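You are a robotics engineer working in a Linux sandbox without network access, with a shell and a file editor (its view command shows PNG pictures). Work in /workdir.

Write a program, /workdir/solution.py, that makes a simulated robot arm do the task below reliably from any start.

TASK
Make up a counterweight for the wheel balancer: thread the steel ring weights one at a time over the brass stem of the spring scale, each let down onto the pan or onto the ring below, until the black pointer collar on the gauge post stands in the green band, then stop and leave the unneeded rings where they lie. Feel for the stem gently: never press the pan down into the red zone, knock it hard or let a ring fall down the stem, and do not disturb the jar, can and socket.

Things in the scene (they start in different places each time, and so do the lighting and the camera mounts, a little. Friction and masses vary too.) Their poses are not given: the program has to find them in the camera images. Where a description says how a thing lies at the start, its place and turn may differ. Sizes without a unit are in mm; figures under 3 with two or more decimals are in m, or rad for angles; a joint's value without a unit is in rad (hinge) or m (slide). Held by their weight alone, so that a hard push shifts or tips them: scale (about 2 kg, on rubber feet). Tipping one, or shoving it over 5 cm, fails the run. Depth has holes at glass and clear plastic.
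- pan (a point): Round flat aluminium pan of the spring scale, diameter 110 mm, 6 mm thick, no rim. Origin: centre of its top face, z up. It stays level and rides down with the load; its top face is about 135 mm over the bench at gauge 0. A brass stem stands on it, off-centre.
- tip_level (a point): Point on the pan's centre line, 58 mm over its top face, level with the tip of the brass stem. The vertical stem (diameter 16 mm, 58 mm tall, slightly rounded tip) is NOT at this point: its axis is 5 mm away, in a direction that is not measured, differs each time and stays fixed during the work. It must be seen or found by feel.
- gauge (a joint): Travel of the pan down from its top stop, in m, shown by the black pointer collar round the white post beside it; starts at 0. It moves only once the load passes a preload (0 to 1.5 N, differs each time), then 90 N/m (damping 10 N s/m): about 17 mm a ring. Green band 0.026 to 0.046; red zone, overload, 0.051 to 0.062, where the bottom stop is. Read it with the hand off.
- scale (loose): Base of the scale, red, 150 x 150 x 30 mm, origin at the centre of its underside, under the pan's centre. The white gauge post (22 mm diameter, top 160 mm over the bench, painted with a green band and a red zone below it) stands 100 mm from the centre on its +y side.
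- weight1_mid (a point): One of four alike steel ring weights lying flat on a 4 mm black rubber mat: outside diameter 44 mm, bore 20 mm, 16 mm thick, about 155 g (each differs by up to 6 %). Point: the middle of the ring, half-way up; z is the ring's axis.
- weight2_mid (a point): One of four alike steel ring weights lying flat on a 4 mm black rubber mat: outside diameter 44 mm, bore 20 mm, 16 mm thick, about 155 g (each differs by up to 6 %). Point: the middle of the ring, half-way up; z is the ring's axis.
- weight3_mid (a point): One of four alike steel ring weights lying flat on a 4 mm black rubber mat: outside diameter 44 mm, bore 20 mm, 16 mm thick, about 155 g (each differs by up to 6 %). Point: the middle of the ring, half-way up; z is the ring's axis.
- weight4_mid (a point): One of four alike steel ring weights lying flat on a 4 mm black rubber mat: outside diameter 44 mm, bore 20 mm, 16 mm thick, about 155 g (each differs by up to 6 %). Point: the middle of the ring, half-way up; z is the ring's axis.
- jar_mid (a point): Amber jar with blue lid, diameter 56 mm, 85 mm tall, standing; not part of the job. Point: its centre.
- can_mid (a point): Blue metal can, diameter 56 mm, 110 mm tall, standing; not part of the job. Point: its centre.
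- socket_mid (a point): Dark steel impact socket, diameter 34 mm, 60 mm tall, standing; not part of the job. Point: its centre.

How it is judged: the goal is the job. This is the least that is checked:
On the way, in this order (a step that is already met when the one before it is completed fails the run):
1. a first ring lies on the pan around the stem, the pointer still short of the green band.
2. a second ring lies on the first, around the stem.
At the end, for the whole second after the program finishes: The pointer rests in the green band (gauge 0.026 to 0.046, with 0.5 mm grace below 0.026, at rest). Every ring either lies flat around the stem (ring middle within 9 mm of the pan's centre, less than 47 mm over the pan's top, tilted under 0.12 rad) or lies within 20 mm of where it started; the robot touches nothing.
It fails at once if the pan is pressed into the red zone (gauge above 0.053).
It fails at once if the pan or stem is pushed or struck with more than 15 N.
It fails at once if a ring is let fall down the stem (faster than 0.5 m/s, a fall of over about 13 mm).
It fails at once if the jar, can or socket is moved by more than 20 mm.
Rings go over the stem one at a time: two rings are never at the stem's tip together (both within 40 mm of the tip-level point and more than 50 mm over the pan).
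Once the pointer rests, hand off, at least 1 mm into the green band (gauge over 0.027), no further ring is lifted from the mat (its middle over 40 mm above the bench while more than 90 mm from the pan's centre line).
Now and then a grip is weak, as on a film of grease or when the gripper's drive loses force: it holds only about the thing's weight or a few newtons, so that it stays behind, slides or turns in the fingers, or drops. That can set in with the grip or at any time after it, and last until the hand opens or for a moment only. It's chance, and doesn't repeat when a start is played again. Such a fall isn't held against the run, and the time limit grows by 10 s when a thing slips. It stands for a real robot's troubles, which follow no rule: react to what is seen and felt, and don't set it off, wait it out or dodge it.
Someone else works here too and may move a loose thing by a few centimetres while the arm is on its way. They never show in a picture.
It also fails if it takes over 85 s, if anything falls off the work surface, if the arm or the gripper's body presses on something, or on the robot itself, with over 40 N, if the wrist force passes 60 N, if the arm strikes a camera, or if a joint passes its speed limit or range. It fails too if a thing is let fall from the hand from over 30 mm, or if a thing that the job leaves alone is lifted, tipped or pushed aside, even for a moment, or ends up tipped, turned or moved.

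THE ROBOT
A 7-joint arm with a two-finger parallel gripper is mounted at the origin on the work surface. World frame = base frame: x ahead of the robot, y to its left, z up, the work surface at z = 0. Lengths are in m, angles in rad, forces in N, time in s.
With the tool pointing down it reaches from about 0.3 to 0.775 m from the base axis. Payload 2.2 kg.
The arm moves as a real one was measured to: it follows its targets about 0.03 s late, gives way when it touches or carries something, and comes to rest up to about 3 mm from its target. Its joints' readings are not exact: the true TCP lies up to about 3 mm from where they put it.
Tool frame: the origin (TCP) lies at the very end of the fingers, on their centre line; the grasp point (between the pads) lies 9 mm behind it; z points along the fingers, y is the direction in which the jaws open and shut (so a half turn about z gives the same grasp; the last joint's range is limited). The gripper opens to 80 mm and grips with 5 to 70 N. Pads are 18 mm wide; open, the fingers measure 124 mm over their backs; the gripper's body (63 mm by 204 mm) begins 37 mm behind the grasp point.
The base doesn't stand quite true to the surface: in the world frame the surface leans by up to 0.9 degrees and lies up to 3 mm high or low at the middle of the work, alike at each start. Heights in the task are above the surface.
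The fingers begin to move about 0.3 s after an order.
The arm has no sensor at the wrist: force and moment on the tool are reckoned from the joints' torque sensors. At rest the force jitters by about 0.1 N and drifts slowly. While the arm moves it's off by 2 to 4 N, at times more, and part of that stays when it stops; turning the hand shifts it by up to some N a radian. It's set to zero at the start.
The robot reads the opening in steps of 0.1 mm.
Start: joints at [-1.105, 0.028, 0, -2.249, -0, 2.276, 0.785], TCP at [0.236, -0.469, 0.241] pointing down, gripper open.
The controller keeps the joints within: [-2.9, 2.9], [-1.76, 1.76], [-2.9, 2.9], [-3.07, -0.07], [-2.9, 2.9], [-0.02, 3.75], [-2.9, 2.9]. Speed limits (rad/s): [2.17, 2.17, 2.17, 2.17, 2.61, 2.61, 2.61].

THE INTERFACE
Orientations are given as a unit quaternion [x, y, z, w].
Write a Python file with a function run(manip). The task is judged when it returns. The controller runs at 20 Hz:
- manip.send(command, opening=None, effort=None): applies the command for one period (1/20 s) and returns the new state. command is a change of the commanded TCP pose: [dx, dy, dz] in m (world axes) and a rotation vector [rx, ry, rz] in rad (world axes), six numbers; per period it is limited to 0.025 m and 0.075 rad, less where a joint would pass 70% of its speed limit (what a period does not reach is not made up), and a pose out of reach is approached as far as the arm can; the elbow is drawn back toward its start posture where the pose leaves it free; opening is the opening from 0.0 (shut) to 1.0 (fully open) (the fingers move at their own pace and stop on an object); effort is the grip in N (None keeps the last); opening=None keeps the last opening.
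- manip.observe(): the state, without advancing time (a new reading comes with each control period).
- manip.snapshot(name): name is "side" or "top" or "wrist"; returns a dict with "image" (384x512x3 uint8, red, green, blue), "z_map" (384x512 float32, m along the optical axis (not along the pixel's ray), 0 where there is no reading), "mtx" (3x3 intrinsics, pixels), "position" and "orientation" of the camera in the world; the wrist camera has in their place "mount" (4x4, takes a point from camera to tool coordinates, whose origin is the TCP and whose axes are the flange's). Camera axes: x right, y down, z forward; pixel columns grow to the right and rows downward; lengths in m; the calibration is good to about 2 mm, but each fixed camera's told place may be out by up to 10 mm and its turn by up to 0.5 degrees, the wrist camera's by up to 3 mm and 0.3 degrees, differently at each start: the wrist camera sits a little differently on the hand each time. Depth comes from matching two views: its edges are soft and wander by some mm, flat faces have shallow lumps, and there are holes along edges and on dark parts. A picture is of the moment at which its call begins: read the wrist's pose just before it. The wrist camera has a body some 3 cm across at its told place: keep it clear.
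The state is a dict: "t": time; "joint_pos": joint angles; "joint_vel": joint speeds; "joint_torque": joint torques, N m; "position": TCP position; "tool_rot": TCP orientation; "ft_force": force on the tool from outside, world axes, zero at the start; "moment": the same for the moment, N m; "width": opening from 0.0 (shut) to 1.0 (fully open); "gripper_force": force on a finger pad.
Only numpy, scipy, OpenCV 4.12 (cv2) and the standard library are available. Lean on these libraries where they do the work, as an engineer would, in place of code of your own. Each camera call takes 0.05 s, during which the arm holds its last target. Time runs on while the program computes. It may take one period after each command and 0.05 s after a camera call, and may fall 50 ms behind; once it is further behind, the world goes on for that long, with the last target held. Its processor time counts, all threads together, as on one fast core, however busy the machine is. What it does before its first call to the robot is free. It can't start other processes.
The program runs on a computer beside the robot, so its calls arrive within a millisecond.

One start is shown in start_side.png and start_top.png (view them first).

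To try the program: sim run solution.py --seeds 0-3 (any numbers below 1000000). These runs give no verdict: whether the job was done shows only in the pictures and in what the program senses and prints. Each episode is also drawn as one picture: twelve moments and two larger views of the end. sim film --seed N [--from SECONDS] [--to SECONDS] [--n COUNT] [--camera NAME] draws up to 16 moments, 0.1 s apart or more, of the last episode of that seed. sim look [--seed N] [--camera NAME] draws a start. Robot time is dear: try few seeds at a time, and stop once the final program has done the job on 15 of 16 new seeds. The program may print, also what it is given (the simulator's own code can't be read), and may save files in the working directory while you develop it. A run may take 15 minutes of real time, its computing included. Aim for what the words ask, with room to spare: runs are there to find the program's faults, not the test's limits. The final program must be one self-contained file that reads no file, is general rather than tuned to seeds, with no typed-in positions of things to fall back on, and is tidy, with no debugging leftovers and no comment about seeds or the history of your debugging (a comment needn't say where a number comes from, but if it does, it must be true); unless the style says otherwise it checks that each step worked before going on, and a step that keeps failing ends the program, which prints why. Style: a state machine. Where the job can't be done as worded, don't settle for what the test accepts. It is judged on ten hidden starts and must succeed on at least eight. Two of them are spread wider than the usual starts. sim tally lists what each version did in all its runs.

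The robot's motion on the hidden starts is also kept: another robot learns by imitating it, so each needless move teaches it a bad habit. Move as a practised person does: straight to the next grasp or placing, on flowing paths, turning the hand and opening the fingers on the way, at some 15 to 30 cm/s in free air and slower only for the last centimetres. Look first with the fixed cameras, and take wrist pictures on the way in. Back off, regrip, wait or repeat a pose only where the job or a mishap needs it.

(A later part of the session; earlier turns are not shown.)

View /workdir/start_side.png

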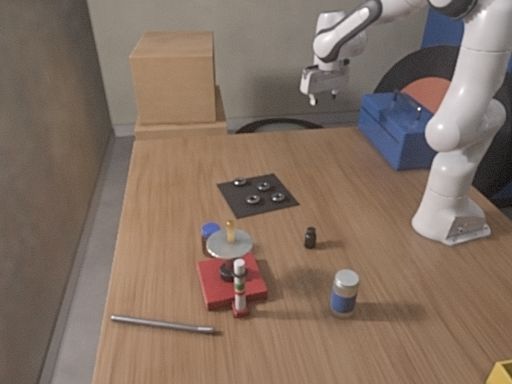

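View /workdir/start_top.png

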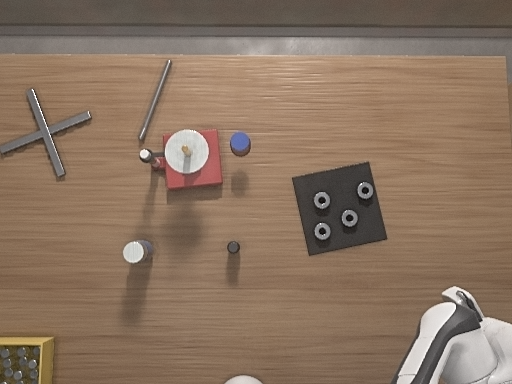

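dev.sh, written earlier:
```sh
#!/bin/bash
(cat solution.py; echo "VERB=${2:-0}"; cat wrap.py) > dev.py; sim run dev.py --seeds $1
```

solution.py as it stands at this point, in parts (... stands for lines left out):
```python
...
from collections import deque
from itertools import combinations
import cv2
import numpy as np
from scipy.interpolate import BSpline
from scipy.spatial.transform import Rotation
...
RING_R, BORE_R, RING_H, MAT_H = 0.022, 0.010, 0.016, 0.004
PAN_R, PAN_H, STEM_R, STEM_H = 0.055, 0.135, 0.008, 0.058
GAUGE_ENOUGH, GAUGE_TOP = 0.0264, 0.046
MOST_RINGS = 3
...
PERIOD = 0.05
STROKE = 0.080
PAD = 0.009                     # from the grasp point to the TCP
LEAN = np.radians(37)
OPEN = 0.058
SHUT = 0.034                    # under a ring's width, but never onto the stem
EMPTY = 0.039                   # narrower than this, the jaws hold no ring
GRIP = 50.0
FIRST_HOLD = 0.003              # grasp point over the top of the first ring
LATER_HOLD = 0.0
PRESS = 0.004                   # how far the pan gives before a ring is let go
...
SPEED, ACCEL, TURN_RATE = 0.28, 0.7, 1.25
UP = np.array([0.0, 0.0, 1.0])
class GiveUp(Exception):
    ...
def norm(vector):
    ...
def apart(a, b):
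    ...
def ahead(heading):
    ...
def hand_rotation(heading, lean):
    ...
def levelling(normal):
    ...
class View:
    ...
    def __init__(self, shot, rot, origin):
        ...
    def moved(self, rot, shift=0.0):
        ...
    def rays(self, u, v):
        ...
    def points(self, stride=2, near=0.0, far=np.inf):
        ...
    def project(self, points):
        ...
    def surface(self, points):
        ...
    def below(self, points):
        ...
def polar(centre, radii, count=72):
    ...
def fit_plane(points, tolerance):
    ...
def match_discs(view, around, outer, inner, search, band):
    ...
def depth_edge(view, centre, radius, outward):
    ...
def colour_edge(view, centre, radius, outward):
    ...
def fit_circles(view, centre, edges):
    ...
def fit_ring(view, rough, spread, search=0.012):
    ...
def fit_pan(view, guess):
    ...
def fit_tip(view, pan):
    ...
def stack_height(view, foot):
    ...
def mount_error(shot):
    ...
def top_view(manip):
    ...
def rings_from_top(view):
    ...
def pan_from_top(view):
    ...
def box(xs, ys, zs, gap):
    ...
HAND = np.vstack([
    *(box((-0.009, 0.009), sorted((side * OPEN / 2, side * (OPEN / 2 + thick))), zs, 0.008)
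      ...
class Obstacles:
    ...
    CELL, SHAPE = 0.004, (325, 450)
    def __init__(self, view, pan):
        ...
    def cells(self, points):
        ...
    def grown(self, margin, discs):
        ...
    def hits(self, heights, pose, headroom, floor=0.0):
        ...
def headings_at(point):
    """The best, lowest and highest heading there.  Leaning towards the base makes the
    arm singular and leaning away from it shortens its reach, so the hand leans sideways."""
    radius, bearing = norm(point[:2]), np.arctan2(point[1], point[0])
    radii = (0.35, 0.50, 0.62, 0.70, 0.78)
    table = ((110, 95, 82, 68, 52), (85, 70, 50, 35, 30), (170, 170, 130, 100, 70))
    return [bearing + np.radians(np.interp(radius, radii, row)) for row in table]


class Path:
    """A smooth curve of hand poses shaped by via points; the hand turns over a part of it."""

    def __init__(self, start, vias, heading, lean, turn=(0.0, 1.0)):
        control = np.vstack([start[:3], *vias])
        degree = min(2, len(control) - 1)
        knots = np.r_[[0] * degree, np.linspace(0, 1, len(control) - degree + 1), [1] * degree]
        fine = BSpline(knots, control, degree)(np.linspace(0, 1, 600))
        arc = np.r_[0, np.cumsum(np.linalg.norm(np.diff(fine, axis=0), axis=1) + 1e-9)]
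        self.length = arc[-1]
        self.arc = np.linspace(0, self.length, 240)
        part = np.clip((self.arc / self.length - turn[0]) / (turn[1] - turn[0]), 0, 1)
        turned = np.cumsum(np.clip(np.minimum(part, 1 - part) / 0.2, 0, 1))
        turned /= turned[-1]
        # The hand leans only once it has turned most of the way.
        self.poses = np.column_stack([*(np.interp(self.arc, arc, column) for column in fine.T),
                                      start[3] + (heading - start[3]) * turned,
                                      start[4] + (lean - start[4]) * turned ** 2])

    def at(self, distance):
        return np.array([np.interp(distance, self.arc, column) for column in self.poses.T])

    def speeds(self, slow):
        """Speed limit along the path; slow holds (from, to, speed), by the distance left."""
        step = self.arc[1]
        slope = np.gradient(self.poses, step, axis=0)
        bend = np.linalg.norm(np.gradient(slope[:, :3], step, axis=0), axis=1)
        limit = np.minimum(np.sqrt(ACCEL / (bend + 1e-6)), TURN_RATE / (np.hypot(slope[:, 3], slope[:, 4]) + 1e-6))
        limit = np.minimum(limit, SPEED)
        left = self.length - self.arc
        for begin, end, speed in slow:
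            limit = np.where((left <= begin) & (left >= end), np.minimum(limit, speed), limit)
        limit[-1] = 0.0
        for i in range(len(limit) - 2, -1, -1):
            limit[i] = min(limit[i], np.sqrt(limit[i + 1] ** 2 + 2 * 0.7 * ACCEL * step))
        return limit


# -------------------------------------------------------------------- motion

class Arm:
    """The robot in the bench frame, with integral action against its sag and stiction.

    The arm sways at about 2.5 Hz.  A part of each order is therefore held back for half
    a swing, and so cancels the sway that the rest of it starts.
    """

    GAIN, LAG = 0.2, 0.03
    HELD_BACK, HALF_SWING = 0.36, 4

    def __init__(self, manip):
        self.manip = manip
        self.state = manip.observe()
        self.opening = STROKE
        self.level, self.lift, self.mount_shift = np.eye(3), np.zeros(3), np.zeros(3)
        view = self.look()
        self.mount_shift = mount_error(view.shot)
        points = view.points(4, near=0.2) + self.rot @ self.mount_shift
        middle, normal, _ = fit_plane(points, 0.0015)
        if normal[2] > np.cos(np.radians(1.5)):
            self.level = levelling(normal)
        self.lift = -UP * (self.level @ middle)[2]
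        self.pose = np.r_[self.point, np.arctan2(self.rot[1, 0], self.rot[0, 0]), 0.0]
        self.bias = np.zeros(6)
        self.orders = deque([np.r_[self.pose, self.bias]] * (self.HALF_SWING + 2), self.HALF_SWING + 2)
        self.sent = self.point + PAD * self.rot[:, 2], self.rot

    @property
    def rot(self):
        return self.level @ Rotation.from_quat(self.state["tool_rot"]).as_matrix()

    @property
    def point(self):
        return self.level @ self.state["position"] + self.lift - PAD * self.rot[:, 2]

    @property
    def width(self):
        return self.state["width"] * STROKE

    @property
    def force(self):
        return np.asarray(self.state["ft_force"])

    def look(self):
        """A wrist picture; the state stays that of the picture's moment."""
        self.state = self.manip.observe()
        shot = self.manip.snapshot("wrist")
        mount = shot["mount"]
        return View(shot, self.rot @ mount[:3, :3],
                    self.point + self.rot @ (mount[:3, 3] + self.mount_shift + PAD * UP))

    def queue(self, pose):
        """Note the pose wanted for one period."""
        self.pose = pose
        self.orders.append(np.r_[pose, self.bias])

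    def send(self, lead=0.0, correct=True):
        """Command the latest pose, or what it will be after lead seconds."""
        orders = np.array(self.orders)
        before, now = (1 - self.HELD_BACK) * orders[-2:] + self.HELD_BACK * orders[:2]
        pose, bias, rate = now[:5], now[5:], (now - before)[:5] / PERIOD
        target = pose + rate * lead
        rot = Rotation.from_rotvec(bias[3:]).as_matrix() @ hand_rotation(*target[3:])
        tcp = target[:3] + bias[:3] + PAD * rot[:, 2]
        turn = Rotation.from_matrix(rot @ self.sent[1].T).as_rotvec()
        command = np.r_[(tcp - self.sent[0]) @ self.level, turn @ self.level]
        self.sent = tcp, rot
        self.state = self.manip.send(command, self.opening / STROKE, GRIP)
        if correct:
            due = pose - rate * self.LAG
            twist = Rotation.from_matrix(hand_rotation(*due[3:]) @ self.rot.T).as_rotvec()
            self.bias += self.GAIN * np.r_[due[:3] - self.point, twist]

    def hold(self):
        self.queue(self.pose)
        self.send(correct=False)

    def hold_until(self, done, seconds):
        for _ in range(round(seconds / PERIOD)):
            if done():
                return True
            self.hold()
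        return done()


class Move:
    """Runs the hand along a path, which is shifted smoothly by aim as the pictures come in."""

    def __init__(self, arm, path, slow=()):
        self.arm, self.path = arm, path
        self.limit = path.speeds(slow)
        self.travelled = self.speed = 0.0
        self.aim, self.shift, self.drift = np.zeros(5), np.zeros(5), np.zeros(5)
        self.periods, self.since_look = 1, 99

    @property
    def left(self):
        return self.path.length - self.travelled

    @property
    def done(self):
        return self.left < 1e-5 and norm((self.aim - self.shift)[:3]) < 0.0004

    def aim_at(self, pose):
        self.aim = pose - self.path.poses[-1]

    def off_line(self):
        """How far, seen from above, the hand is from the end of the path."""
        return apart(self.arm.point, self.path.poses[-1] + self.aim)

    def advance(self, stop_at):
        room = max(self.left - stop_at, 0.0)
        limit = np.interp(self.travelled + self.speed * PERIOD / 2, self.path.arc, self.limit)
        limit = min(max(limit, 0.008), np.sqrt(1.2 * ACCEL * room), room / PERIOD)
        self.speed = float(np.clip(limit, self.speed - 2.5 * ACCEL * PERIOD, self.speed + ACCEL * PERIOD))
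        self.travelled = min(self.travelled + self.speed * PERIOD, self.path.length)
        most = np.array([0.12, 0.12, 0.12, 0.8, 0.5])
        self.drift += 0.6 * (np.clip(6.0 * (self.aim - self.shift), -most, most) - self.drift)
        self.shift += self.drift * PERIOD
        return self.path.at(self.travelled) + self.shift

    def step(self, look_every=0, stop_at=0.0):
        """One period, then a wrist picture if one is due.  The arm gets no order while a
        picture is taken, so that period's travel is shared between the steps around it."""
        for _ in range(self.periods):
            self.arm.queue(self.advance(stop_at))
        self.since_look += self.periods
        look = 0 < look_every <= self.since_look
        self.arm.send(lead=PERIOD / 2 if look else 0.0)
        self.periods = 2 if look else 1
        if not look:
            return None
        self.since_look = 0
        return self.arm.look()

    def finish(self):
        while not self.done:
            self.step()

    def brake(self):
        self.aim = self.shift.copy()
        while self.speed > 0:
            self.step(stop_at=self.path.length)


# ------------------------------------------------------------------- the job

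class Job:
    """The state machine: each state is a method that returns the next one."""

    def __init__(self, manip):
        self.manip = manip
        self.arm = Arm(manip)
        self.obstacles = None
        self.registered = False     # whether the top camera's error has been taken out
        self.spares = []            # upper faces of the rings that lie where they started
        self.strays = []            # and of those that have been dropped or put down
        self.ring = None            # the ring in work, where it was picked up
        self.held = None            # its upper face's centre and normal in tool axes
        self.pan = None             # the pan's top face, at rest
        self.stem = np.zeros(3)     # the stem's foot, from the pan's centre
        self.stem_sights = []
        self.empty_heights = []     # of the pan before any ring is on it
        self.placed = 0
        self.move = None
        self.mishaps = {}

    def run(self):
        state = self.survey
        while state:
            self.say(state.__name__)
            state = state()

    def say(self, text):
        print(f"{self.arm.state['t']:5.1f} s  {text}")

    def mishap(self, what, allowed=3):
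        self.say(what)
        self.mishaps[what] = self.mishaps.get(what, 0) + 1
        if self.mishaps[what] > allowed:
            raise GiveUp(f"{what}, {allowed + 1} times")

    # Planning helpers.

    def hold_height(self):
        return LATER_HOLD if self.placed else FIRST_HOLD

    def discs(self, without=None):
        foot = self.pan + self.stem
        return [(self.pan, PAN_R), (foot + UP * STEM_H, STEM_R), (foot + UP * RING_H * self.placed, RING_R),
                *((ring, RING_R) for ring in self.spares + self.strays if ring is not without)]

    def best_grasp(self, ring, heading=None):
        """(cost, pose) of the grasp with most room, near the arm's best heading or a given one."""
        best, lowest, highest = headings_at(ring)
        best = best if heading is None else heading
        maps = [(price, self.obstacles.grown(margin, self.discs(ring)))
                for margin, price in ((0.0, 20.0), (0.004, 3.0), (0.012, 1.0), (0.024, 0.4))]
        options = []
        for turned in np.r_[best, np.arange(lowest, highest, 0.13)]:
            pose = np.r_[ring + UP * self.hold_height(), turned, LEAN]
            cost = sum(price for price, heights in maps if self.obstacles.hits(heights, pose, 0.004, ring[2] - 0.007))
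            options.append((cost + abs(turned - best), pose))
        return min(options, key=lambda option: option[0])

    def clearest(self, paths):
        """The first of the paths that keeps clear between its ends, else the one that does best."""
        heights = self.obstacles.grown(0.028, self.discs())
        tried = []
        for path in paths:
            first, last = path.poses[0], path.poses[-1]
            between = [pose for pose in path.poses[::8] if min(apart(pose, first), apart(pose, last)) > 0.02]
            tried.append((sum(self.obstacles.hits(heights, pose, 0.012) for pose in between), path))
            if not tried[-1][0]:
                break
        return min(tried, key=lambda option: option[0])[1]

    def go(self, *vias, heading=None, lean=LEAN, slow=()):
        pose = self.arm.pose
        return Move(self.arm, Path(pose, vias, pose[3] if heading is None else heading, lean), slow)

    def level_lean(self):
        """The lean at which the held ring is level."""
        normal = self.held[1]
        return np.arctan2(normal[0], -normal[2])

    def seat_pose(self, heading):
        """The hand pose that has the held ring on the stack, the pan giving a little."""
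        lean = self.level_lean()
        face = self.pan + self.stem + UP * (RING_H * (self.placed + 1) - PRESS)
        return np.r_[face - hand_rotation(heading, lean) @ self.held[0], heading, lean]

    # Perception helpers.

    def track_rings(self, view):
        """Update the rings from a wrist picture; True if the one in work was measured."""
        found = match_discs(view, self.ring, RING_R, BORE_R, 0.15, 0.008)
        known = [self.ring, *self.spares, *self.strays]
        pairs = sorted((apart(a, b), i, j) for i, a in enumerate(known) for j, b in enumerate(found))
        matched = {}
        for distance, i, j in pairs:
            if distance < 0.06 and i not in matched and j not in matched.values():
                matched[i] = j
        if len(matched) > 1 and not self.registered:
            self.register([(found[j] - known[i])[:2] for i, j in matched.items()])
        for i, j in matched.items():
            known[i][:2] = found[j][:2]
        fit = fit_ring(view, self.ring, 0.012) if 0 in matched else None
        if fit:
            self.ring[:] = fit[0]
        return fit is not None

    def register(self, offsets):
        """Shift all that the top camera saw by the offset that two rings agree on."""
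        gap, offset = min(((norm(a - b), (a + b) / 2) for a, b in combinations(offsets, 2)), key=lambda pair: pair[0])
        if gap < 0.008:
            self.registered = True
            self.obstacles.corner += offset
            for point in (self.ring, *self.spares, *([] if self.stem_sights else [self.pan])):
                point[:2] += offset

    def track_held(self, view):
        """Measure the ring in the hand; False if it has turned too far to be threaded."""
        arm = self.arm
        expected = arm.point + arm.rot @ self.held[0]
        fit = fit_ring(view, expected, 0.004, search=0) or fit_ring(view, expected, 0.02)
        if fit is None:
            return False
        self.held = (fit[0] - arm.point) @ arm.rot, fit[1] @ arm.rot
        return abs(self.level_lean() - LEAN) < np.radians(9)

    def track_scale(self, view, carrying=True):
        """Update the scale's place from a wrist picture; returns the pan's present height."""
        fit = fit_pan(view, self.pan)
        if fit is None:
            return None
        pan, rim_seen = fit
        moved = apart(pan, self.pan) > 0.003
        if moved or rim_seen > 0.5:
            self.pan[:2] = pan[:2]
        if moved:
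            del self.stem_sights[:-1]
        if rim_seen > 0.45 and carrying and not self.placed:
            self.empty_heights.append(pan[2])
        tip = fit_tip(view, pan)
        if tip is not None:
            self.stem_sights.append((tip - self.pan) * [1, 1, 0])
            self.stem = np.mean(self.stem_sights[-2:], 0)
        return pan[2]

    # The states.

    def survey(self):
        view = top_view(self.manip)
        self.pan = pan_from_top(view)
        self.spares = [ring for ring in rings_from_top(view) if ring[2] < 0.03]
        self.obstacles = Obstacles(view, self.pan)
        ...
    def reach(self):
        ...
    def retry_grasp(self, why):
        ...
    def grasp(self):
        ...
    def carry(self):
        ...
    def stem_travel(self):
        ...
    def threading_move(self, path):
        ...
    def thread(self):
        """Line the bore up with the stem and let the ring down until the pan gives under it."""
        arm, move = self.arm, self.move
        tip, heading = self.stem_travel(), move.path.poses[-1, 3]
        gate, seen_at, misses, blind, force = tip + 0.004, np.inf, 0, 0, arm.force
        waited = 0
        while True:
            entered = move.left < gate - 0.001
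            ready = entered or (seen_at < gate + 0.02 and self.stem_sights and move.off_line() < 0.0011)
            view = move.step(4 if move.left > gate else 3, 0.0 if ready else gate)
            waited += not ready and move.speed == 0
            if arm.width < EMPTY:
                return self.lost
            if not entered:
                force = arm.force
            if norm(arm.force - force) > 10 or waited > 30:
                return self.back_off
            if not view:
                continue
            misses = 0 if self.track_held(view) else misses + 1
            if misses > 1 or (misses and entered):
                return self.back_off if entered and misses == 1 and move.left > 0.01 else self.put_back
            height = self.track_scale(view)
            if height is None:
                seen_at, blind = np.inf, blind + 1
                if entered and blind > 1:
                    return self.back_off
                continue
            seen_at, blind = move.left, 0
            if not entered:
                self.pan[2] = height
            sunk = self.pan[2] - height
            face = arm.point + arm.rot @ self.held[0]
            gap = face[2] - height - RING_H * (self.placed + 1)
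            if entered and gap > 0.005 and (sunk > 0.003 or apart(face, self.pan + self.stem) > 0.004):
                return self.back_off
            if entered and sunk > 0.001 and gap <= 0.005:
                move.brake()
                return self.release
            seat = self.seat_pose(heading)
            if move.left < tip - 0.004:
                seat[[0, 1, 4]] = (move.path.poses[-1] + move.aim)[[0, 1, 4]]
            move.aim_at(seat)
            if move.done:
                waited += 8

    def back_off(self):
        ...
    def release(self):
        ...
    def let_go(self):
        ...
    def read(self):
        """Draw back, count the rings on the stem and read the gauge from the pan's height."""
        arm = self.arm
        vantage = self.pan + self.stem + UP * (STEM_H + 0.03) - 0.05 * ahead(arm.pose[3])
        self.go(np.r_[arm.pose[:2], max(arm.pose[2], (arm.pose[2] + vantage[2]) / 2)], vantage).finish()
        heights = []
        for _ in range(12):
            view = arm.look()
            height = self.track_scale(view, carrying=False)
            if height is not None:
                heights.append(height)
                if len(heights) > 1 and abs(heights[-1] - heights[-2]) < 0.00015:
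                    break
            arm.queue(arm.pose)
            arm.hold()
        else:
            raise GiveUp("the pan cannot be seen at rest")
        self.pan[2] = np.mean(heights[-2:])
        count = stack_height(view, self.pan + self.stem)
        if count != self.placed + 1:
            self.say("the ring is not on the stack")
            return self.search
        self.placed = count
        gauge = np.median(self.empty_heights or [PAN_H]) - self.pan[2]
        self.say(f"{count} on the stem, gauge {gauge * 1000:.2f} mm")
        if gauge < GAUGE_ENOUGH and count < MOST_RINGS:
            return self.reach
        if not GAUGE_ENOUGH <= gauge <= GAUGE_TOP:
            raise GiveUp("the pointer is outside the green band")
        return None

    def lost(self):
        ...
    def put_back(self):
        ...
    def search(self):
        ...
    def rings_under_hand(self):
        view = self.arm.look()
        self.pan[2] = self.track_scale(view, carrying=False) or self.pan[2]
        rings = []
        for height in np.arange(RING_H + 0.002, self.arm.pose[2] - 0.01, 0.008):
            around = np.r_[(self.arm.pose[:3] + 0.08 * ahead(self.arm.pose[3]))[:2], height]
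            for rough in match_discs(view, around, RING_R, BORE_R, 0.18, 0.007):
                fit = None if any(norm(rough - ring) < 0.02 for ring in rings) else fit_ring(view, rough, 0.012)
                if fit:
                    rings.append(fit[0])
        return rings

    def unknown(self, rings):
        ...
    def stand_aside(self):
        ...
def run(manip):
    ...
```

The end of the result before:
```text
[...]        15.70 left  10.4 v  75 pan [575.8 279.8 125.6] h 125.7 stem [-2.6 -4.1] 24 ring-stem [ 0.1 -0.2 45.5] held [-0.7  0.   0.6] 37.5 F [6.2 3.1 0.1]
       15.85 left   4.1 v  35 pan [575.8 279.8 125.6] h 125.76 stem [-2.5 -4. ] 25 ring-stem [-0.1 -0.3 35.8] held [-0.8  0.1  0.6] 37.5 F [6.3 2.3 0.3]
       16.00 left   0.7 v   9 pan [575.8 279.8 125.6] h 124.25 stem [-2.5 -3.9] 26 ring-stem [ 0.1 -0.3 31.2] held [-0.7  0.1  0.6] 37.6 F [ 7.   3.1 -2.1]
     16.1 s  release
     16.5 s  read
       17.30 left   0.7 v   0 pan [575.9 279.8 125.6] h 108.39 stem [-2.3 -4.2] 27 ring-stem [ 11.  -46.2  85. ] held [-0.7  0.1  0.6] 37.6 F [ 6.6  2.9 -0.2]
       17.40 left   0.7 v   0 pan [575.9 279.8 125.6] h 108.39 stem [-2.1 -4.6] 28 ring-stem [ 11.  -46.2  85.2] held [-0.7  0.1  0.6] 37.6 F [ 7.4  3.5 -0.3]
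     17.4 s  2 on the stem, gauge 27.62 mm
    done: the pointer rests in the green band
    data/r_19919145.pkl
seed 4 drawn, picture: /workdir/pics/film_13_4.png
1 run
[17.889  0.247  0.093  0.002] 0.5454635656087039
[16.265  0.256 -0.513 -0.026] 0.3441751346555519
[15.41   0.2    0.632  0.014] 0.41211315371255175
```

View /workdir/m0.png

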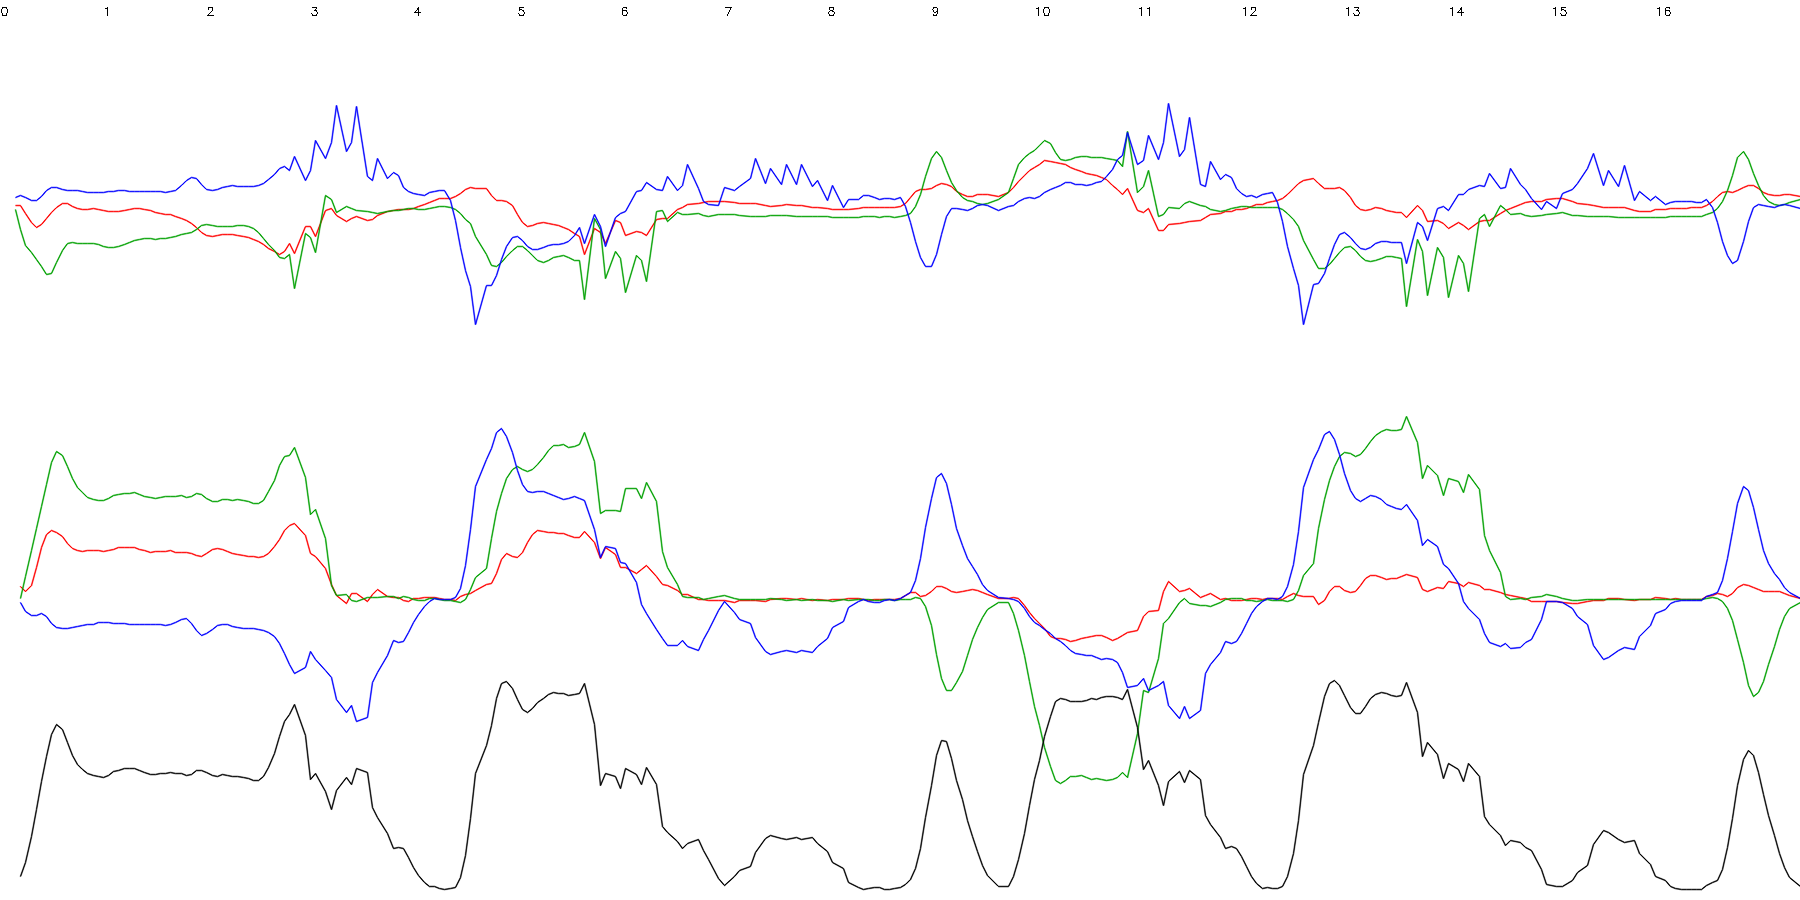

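```bash
cd /workdir; cat > ed.py <<'E'
s=open('solution.py').read()
def rep(a,b):
    global s
    assert s.count(a)==1,(s.count(a),a)
    s=s.replace(a,b)
def cut(a,b,new):
    global s
    i=s.index(a);j=s.index(b,i);s=s[:i]+new+s[j:]
def save(): open('solution.py','w').write(s)
E
python3 - <<'E'
exec(open('ed.py').read())
rep("""        if rim_seen > 0.45 and carrying and not self.placed:
            self.empty_heights.append(pan[2])
""","")
s=s.replace(", carrying=True","").replace(", carrying=False","")
rep("""        self.empty_heights = []     # of the pan before any ring is on it
""","""        self.from_above = {}        # the pan's height by its count of rings, seen while threading
        self.from_behind = {}       # and seen with the hand drawn back
""")
rep("""                self.pan[2] = height
""","""                self.pan[2] = self.from_above[self.placed] = height
""")
rep("""        gauge = np.median(self.empty_heights or [PAN_H]) - self.pan[2]
""","""        self.from_behind[count] = self.pan[2]
        gauge = self.gauge()
""")
rep("""    # The states.
""",'''    def gauge(self):
        """The pan's travel.  The pan with one ring is seen from both sides, which tells how they differ."""
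        zero = self.from_above.get(0, PAN_H)
        if 1 in self.from_above:
            zero += self.from_behind[1] - self.from_above[1]
        return zero - self.from_behind[self.placed]

    # The states.
''')
rep("tip + 0.004, np.inf","tip + 0.003, np.inf")
rep("""            ready = entered or (seen_at < gate + 0.02 and self.stem_sights and move.off_line() < 0.0011)
""","""            over_tip = arm.point[2] - move.goal[2] - tip
            ready = entered or (seen_at < gate + 0.02 and self.stem_sights
                                and move.off_line() < 0.0008 + 0.08 * max(over_tip, 0))
""")
rep("""    def aim_at(self, pose):""","""    @property
    def goal(self):
        return self.path.poses[-1] + self.aim

    def aim_at(self, pose):""")
rep("apart(self.arm.point, self.path.poses[-1] + self.aim)","apart(self.arm.point, self.goal)")
rep("(move.path.poses[-1] + move.aim)[[0, 1, 4]]","move.goal[[0, 1, 4]]")
save()
E
rm data/r_*; ./dev.sh 5-12 | grep -v -E ' s  (survey|grasp|carry|release|read)$'
```

```text
seed 5: ran (29.45 s)
  peaks (forces smoothed over 0.04 s; joint_speed as a share of its limit): {'wrist_N': 4.14, 'joint_speed': 0.61}
  printed:
      0.0 s  reach
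      5.5 s  thread
      9.8 s  1 on the stem, gauge 8.22 mm
      9.8 s  reach
     14.8 s  thread
     18.6 s  2 on the stem, gauge 24.80 mm
     18.6 s  reach
     24.1 s  thread
     28.0 s  3 on the stem, gauge 39.83 mm
    done: the pointer rests in the green band
    data/r_19995063.pkl
seed 6: ran (24.8 s)
  peaks (forces smoothed over 0.04 s; joint_speed as a share of its limit): {'wrist_N': 4.11, 'joint_speed': 0.61}
  printed:
      0.0 s  reach
      5.0 s  thread
      9.1 s  1 on the stem, gauge 4.56 mm
      9.1 s  reach
     12.3 s  thread
     15.9 s  2 on the stem, gauge 22.17 mm
     15.9 s  reach
     19.4 s  thread
     23.4 s  3 on the stem, gauge 39.24 mm
    done: the pointer rests in the green band
    data/r_19991783.pkl
seed 7: ran (33.3 s)
  peaks (forces smoothed over 0.04 s; joint_speed as a share of its limit): {'wrist_N': 4.09, 'joint_speed': 0.62}
  printed:
      0.0 s  reach
      5.5 s  thread
      9.6 s  1 on the stem, gauge 4.67 mm
      9.6 s  reach
     14.9 s  thread
     18.9 s  2 on the stem, gauge 22.02 mm
     18.9 s  reach
     22.9 s  lost
     22.9 s  the ring slipped from the fingers
     23.5 s  search
     24.3 s  reach
     28.1 s  thread
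     31.9 s  3 on the stem, gauge 39.29 mm
    done: the pointer rests in the green band
    data/r_20011243.pkl
seed 8: ran (28.2 s)
  peaks (forces smoothed over 0.04 s; joint_speed as a share of its limit): {'wrist_N': 4.04, 'joint_speed': 0.7}
  printed:
      0.0 s  reach
      5.2 s  thread
      9.3 s  1 on the stem, gauge 2.30 mm
      9.3 s  reach
     14.7 s  thread
     18.4 s  2 on the stem, gauge 20.01 mm
     18.4 s  reach
     23.0 s  thread
     26.8 s  3 on the stem, gauge 37.23 mm
    done: the pointer rests in the green band
    data/r_20007127.pkl
seed 9: ran (27.15 s)
  peaks (forces smoothed over 0.04 s; joint_speed as a share of its limit): {'wrist_N': 4.0, 'joint_speed': 0.63}
  printed:
      0.0 s  reach
      5.2 s  thread
      9.1 s  1 on the stem, gauge 4.43 mm
      9.1 s  reach
     13.7 s  thread
     17.4 s  2 on the stem, gauge 20.41 mm
     17.4 s  reach
     22.5 s  thread
     25.7 s  3 on the stem, gauge 37.81 mm
    done: the pointer rests in the green band
    data/r_20048810.pkl
seed 10: ran (18.6 s)
  peaks (forces smoothed over 0.04 s; joint_speed as a share of its limit): {'wrist_N': 4.04, 'joint_speed': 0.62}
  printed:
      0.0 s  reach
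      5.2 s  thread
      9.3 s  1 on the stem, gauge 11.46 mm
      9.3 s  reach
     13.4 s  thread
     17.1 s  2 on the stem, gauge 27.82 mm
    done: the pointer rests in the green band
    data/r_20025944.pkl
seed 11: ran (29.2 s)
  peaks (forces smoothed over 0.04 s; joint_speed as a share of its limit): {'wrist_N': 3.95, 'joint_speed': 0.65}
  printed:
      0.0 s  reach
      5.2 s  thread
      9.6 s  1 on the stem, gauge 3.56 mm
      9.6 s  reach
     14.8 s  thread
     18.9 s  2 on the stem, gauge 20.17 mm
     18.9 s  reach
     24.0 s  thread
     27.8 s  3 on the stem, gauge 36.06 mm
    done: the pointer rests in the green band
    data/r_20064343.pkl
seed 12: ran (17.85 s)
  peaks (forces smoothed over 0.04 s; joint_speed as a share of its limit): {'wrist_N': 4.09, 'joint_speed': 0.62}
  printed:
      0.0 s  reach
      5.1 s  thread
      9.1 s  1 on the stem, gauge 10.64 mm
      9.1 s  reach
     12.8 s  thread
     16.4 s  2 on the stem, gauge 27.33 mm
    done: the pointer rests in the green band
    data/r_20040909.pkl
seed 5 drawn, picture: /workdir/pics/film_21_5.png
seed 6 drawn, picture: /workdir/pics/film_21_6.png
seed 7 drawn, picture: /workdir/pics/film_21_7.png
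seed 8 drawn, picture: /workdir/pics/film_21_8.png
seed 9 drawn, picture: /workdir/pics/film_21_9.png
seed 10 drawn, picture: /workdir/pics/film_21_10.png
seed 11 drawn, picture: /workdir/pics/film_21_11.png
seed 12 drawn, picture: /workdir/pics/film_21_12.png
8 run
```

```bash
cd /workdir; sim film --seed 7 --from 21.6 --to 26 --n 16; cat > t4.py <<'E'
import pickle,sys,numpy as np
np.set_printoptions(precision=1,suppress=True,linewidth=170)
log=pickle.load(open(sys.argv[1],'rb'))
for s,c,o in log:
    if float(sys.argv[2])<s['t']<float(sys.argv[3]): print('%.2f'%s['t'],s['position']*1e3,s['ft_force'],'w %.1f f %.1f'%(s['width']*80,s['gripper_force']))
E
python3 t4.py data/r_20011243.pkl 22 23.3
cat > t5.py <<'E'
exec(open('t1.py').read().split('for f in')[0]);import cv2,sys
ims=[]
for f in sys.argv[1:]:
    fr=pickle.load(open(f+'.000','rb'));a=S.Arm(M({'s':fr[0]['s'],'wrist':fr[0]}));print(f,a.mount_shift*1e3)
    for d in fr[2:5]:
        a.manip=M({'s':d['s'],'wrist':d});v=a.look();p=S.fit_pan(v,a.point+.05*S.ahead(np.arctan2(a.rot[1,0],a.rot[0,0])));print(d['s']['t'],p and p[0]*1e3)
    ims.append(fr[4]['image'][...,::-1])
while len(ims)%4: ims.append(ims[0]*0)
cv2.imwrite('m0.png',np.vstack([np.hstack(ims[i:i+4]) for i in range(0,len(ims),4)]))
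E
python3 t5.py data/r_*.pkl
```

View /workdir/m0.png

```text
picture: /workdir/pics/part_0_7.png
22.05 [ 584.6 -337.3   27.4] [-4.3 -0.8  0.3] w 58.0 f 0.0
22.10 [ 585.  -337.3   24.1] [-4.2  1.  -0.3] w 58.0 f 0.0
22.20 [ 585.  -337.2   17.4] [-5.6  1.6 -0.2] w 58.0 f 0.0
22.25 [ 585.  -337.1   15.4] [-3.7  0.1  0.6] w 58.0 f 0.0
22.30 [ 585.2 -337.2   14.3] [-4.2 -0.5  0.4] w 58.0 f 0.0
22.35 [ 585.4 -337.2   13.5] [-4.  -0.7  1.1] w 58.0 f 0.0
22.40 [ 585.3 -337.3   12.8] [-3.3 -0.3  0.8] w 58.0 f 0.0
22.45 [ 585.1 -337.4   12.3] [-3.5 -0.   0.7] w 58.0 f 0.0
22.50 [ 585.  -337.5   12.1] [-3.5 -0.4  0.7] w 55.9 f 0.0
22.55 [ 585.  -337.6   12.1] [-3.8  0.   0.6] w 51.9 f 0.0
22.60 [ 585.2 -337.6   12.3] [-3.8  0.1  0.6] w 47.2 f 0.0
22.65 [ 585.3 -337.6   12.3] [-3.5  1.   0.2] w 42.9 f 50.2
22.70 [ 585.3 -337.6   12.4] [-2.8  1.1 -1.5] w 42.8 f 50.0
22.75 [ 585.3 -337.7   12.6] [-3.3  0.5 -1.8] w 42.8 f 50.0
22.80 [ 585.6 -337.6   13.6] [-3.2 -0.5 -2.3] w 42.8 f 50.0
22.85 [ 585.9 -337.2   16.3] [-2.9 -0.3 -4. ] w 43.0 f 30.3
22.90 [ 586.1 -336.1   21.3] [-4.9 -1.6 -1.8] w 41.5 f 19.6
22.95 [ 586.5 -333.3   29.2] [-4.6 -2.5 -2.9] w 36.7 f 0.0
23.05 [ 586.3 -325.6   46.8] [-5.2 -0.2  1.7] w 34.3 f 0.0
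23.10 [ 585.5 -322.9   51.1] [-3.9  0.   2.6] w 34.1 f 0.0
23.15 [ 584.3 -321.2   51.9] [-3.7  1.1  0.5] w 34.1 f 0.0
23.20 [ 583.3 -319.8   51.2] [-3.9  0.1 -0.8] w 34.0 f 0.0
23.25 [ 582.8 -318.7   50.5] [-3.8  0.  -1.5] w 34.0 f 0.0
data/r_19991783.pkl [-0.   -0.89  1.67]
22.0 [471.61 100.57 110.05]
23.25 [471.71 100.51  96.14]
23.35 [471.81 100.25  96.23]
data/r_19995063.pkl [-2.36 -0.67 -1.2 ]
26.65 [544.56 293.12 110.4 ]
27.9 [544.96 292.75  97.71]
28.0 [545.   292.7   97.77]
data/r_20007127.pkl [0.14 1.44 1.  ]
25.4 [547.32 214.22 116.38]
26.65 [547.83 214.   100.52]
26.75 [547.83 213.96 100.48]
data/r_20011243.pkl [ 0.05  0.81 -0.19]
30.5 [561.75 282.88 113.52]
31.75 [562.05 282.37  97.46]
31.85 [562.1  282.32  97.43]
data/r_20025944.pkl [ 1.67  2.   -1.34]
15.75 [512.5  216.43 123.01]
17.05 [512.64 216.06 107.72]
17.15 [512.68 216.07 107.72]
data/r_20040909.pkl [-0.79  0.24  0.9 ]
15.0 [488.87 129.58 123.13]
16.3 [489.05 129.42 108.34]
16.4 [489.1  129.4  108.41]
data/r_20048810.pkl [ 0.12 -1.26  0.08]
24.35 [504.78 209.91 118.28]
25.6 [504.94 209.94 101.63]
25.7 [504.97 209.88 101.6 ]
data/r_20064343.pkl [ 2.2  -0.46 -0.71]
26.4 [618.11 191.   117.57]
27.65 [618.51 190.59 103.49]
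27.75 [618.52 190.58 103.46]
```

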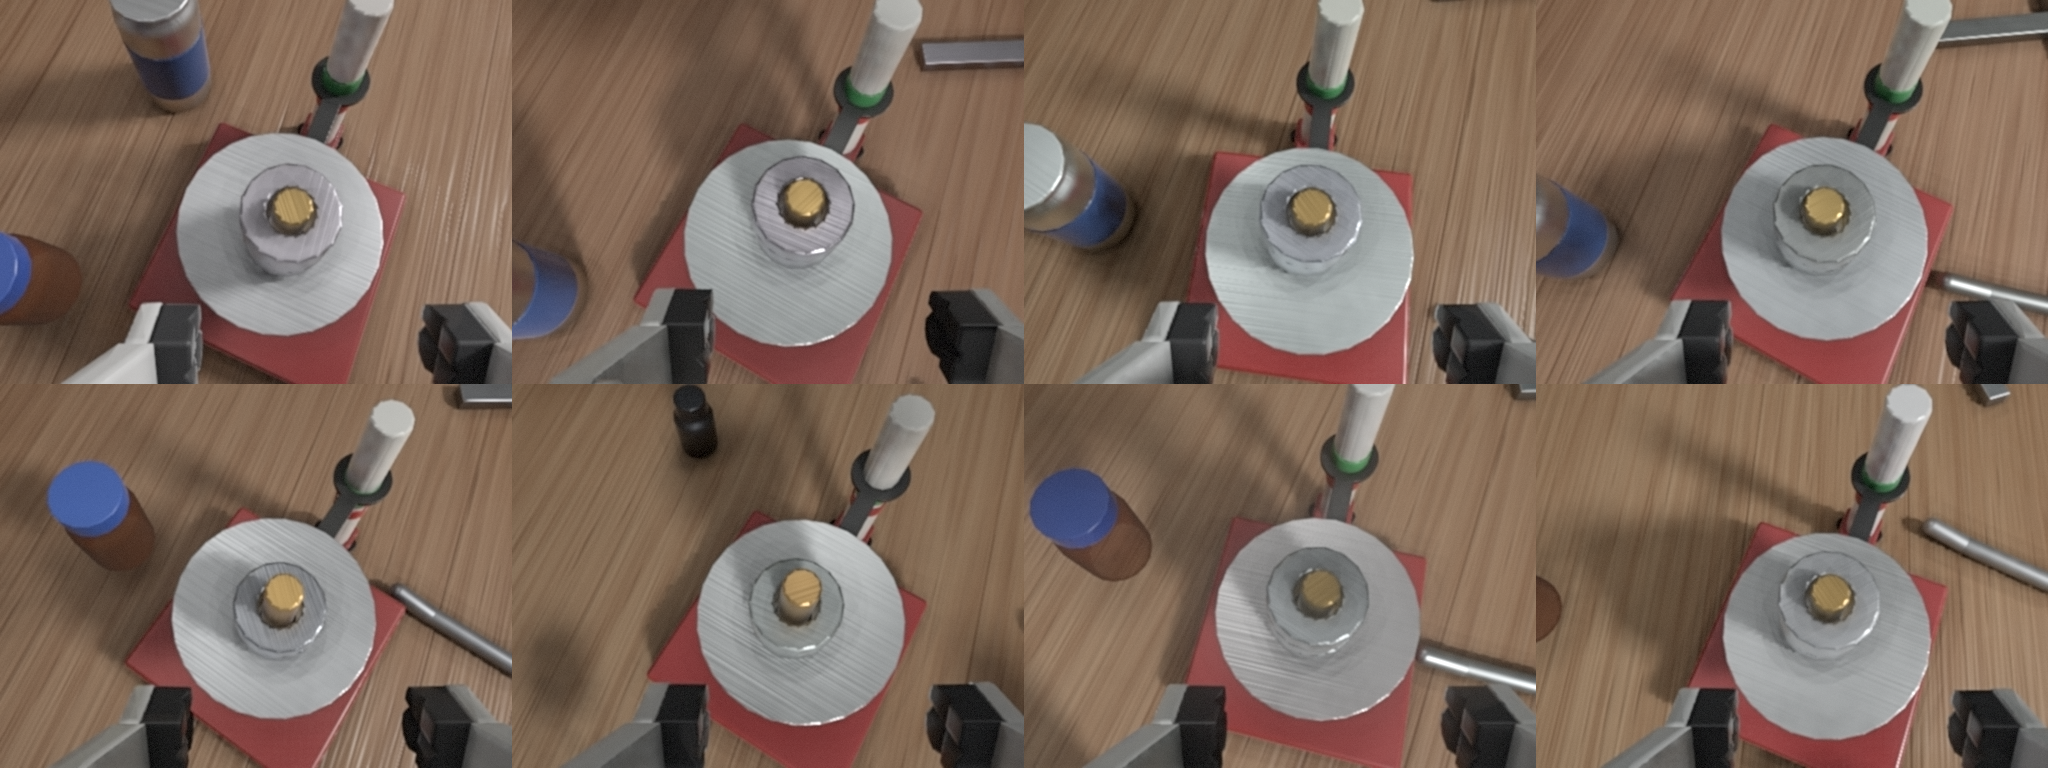

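```bash
cd /workdir; cat > t6.py <<'E'
exec(open('t1.py').read().split('for f in')[0]);import cv2,sys
G=dict(zip('19995063 19991783 20011243 20007127 20048810 20025944 20064343 20040909'.split(),[39.83,39.24,39.29,37.23,37.81,27.82,36.06,27.33]))
for k,g in G.items():
    fr=pickle.load(open('data/r_%s.pkl.000'%k,'rb'));a=S.Arm(M({'s':fr[0]['s'],'wrist':fr[0]}))
    for d in fr[3:5]:
        a.manip=M({'s':d['s'],'wrist':d});v=a.look();p=S.fit_pan(v,a.point+.05*S.ahead(np.arctan2(a.rot[1,0],a.rot[0,0])))[0]
        P=v.points(1);r=np.linalg.norm(P[:,:2]-p[:2],axis=1)
        c,n,_=S.fit_plane(P[(r<.05)&(abs(P[:,2]-p[2])<.003)],.001)
        T=P[(r>.08)&(r<.12)&(P[:,2]>.155)&(P[:,2]<.17)&((P-p)[:,1]>.05)];T=T[T[:,2]>np.percentile(T[:,2],70)-.001]
        b,nb,_=S.fit_plane(P[(r<.11)&(abs(P[:,2]-.031)<.005)],.001)
        print(k,g,'post-pan-g %.2f'%((np.median(T[:,2])-p[2])*1e3-g),'plane %.2f'%(np.median((T-c)@n)*1e3-g),'pan-base+g %.2f'%((p-b)@nb*1e3+g),n*1e3,nb*1e3)
E
python3 t6.py
```

```text
19995063 39.83 post-pan-g 24.35 plane 24.33 pan-base+g 105.21 [   0.86    0.03 1000.  ] [   0.07    1.48 1000.  ]
19995063 39.83 post-pan-g 24.32 plane 24.29 pan-base+g 105.21 [   0.56    0.04 1000.  ] [   0.6     0.65 1000.  ]
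19991783 39.24 post-pan-g 23.93 plane 24.37 pan-base+g 105.40 [  3.76   4.28 999.98] [  3.14   4.54 999.98]
19991783 39.24 post-pan-g 23.97 plane 24.45 pan-base+g 105.48 [  3.28   4.51 999.98] [  3.52   5.18 999.98]
20011243 39.29 post-pan-g 24.22 plane 24.63 pan-base+g 105.56 [ -4.98   4.66 999.98] [ -4.19   6.13 999.97]
20011243 39.29 post-pan-g 24.30 plane 24.73 pan-base+g 105.50 [ -5.38   5.45 999.97] [ -4.03   5.68 999.98]
20007127 37.23 post-pan-g 23.95 plane 24.02 pan-base+g 105.00 [  -1.37    0.4  1000.  ] [  -2.87    1.02 1000.  ]
20007127 37.23 post-pan-g 23.89 plane 24.03 pan-base+g 105.03 [  -2.05    1.28 1000.  ] [  -2.22    1.22 1000.  ]
20048810 37.81 post-pan-g 24.81 plane 24.16 pan-base+g 105.44 [  2.68  -6.18 999.98] [  2.81  -5.07 999.98]
20048810 37.81 post-pan-g 24.87 plane 24.24 pan-base+g 105.43 [  3.27  -5.89 999.98] [  2.02  -4.97 999.99]
20025944 27.82 post-pan-g 23.98 plane 24.40 pan-base+g 105.20 [  5.     3.24 999.98] [  5.56   4.08 999.98]
20025944 27.82 post-pan-g 24.03 plane 24.42 pan-base+g 105.15 [  4.71   3.23 999.98] [  4.48   2.99 999.99]
20064343 36.06 post-pan-g 24.72 plane 24.39 pan-base+g 105.20 [ -7.35  -1.22 999.97] [ -7.47  -0.27 999.97]
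20064343 36.06 post-pan-g 24.70 plane 24.41 pan-base+g 105.14 [ -7.14  -0.86 999.97] [ -6.91  -0.67 999.98]
20040909 27.33 post-pan-g 24.16 plane 24.79 pan-base+g 105.52 [  6.51   5.53 999.96] [  6.76   4.6  999.97]
20040909 27.33 post-pan-g 24.10 plane 24.79 pan-base+g 105.59 [  6.55   5.67 999.96] [  7.59   5.26 999.96]
```

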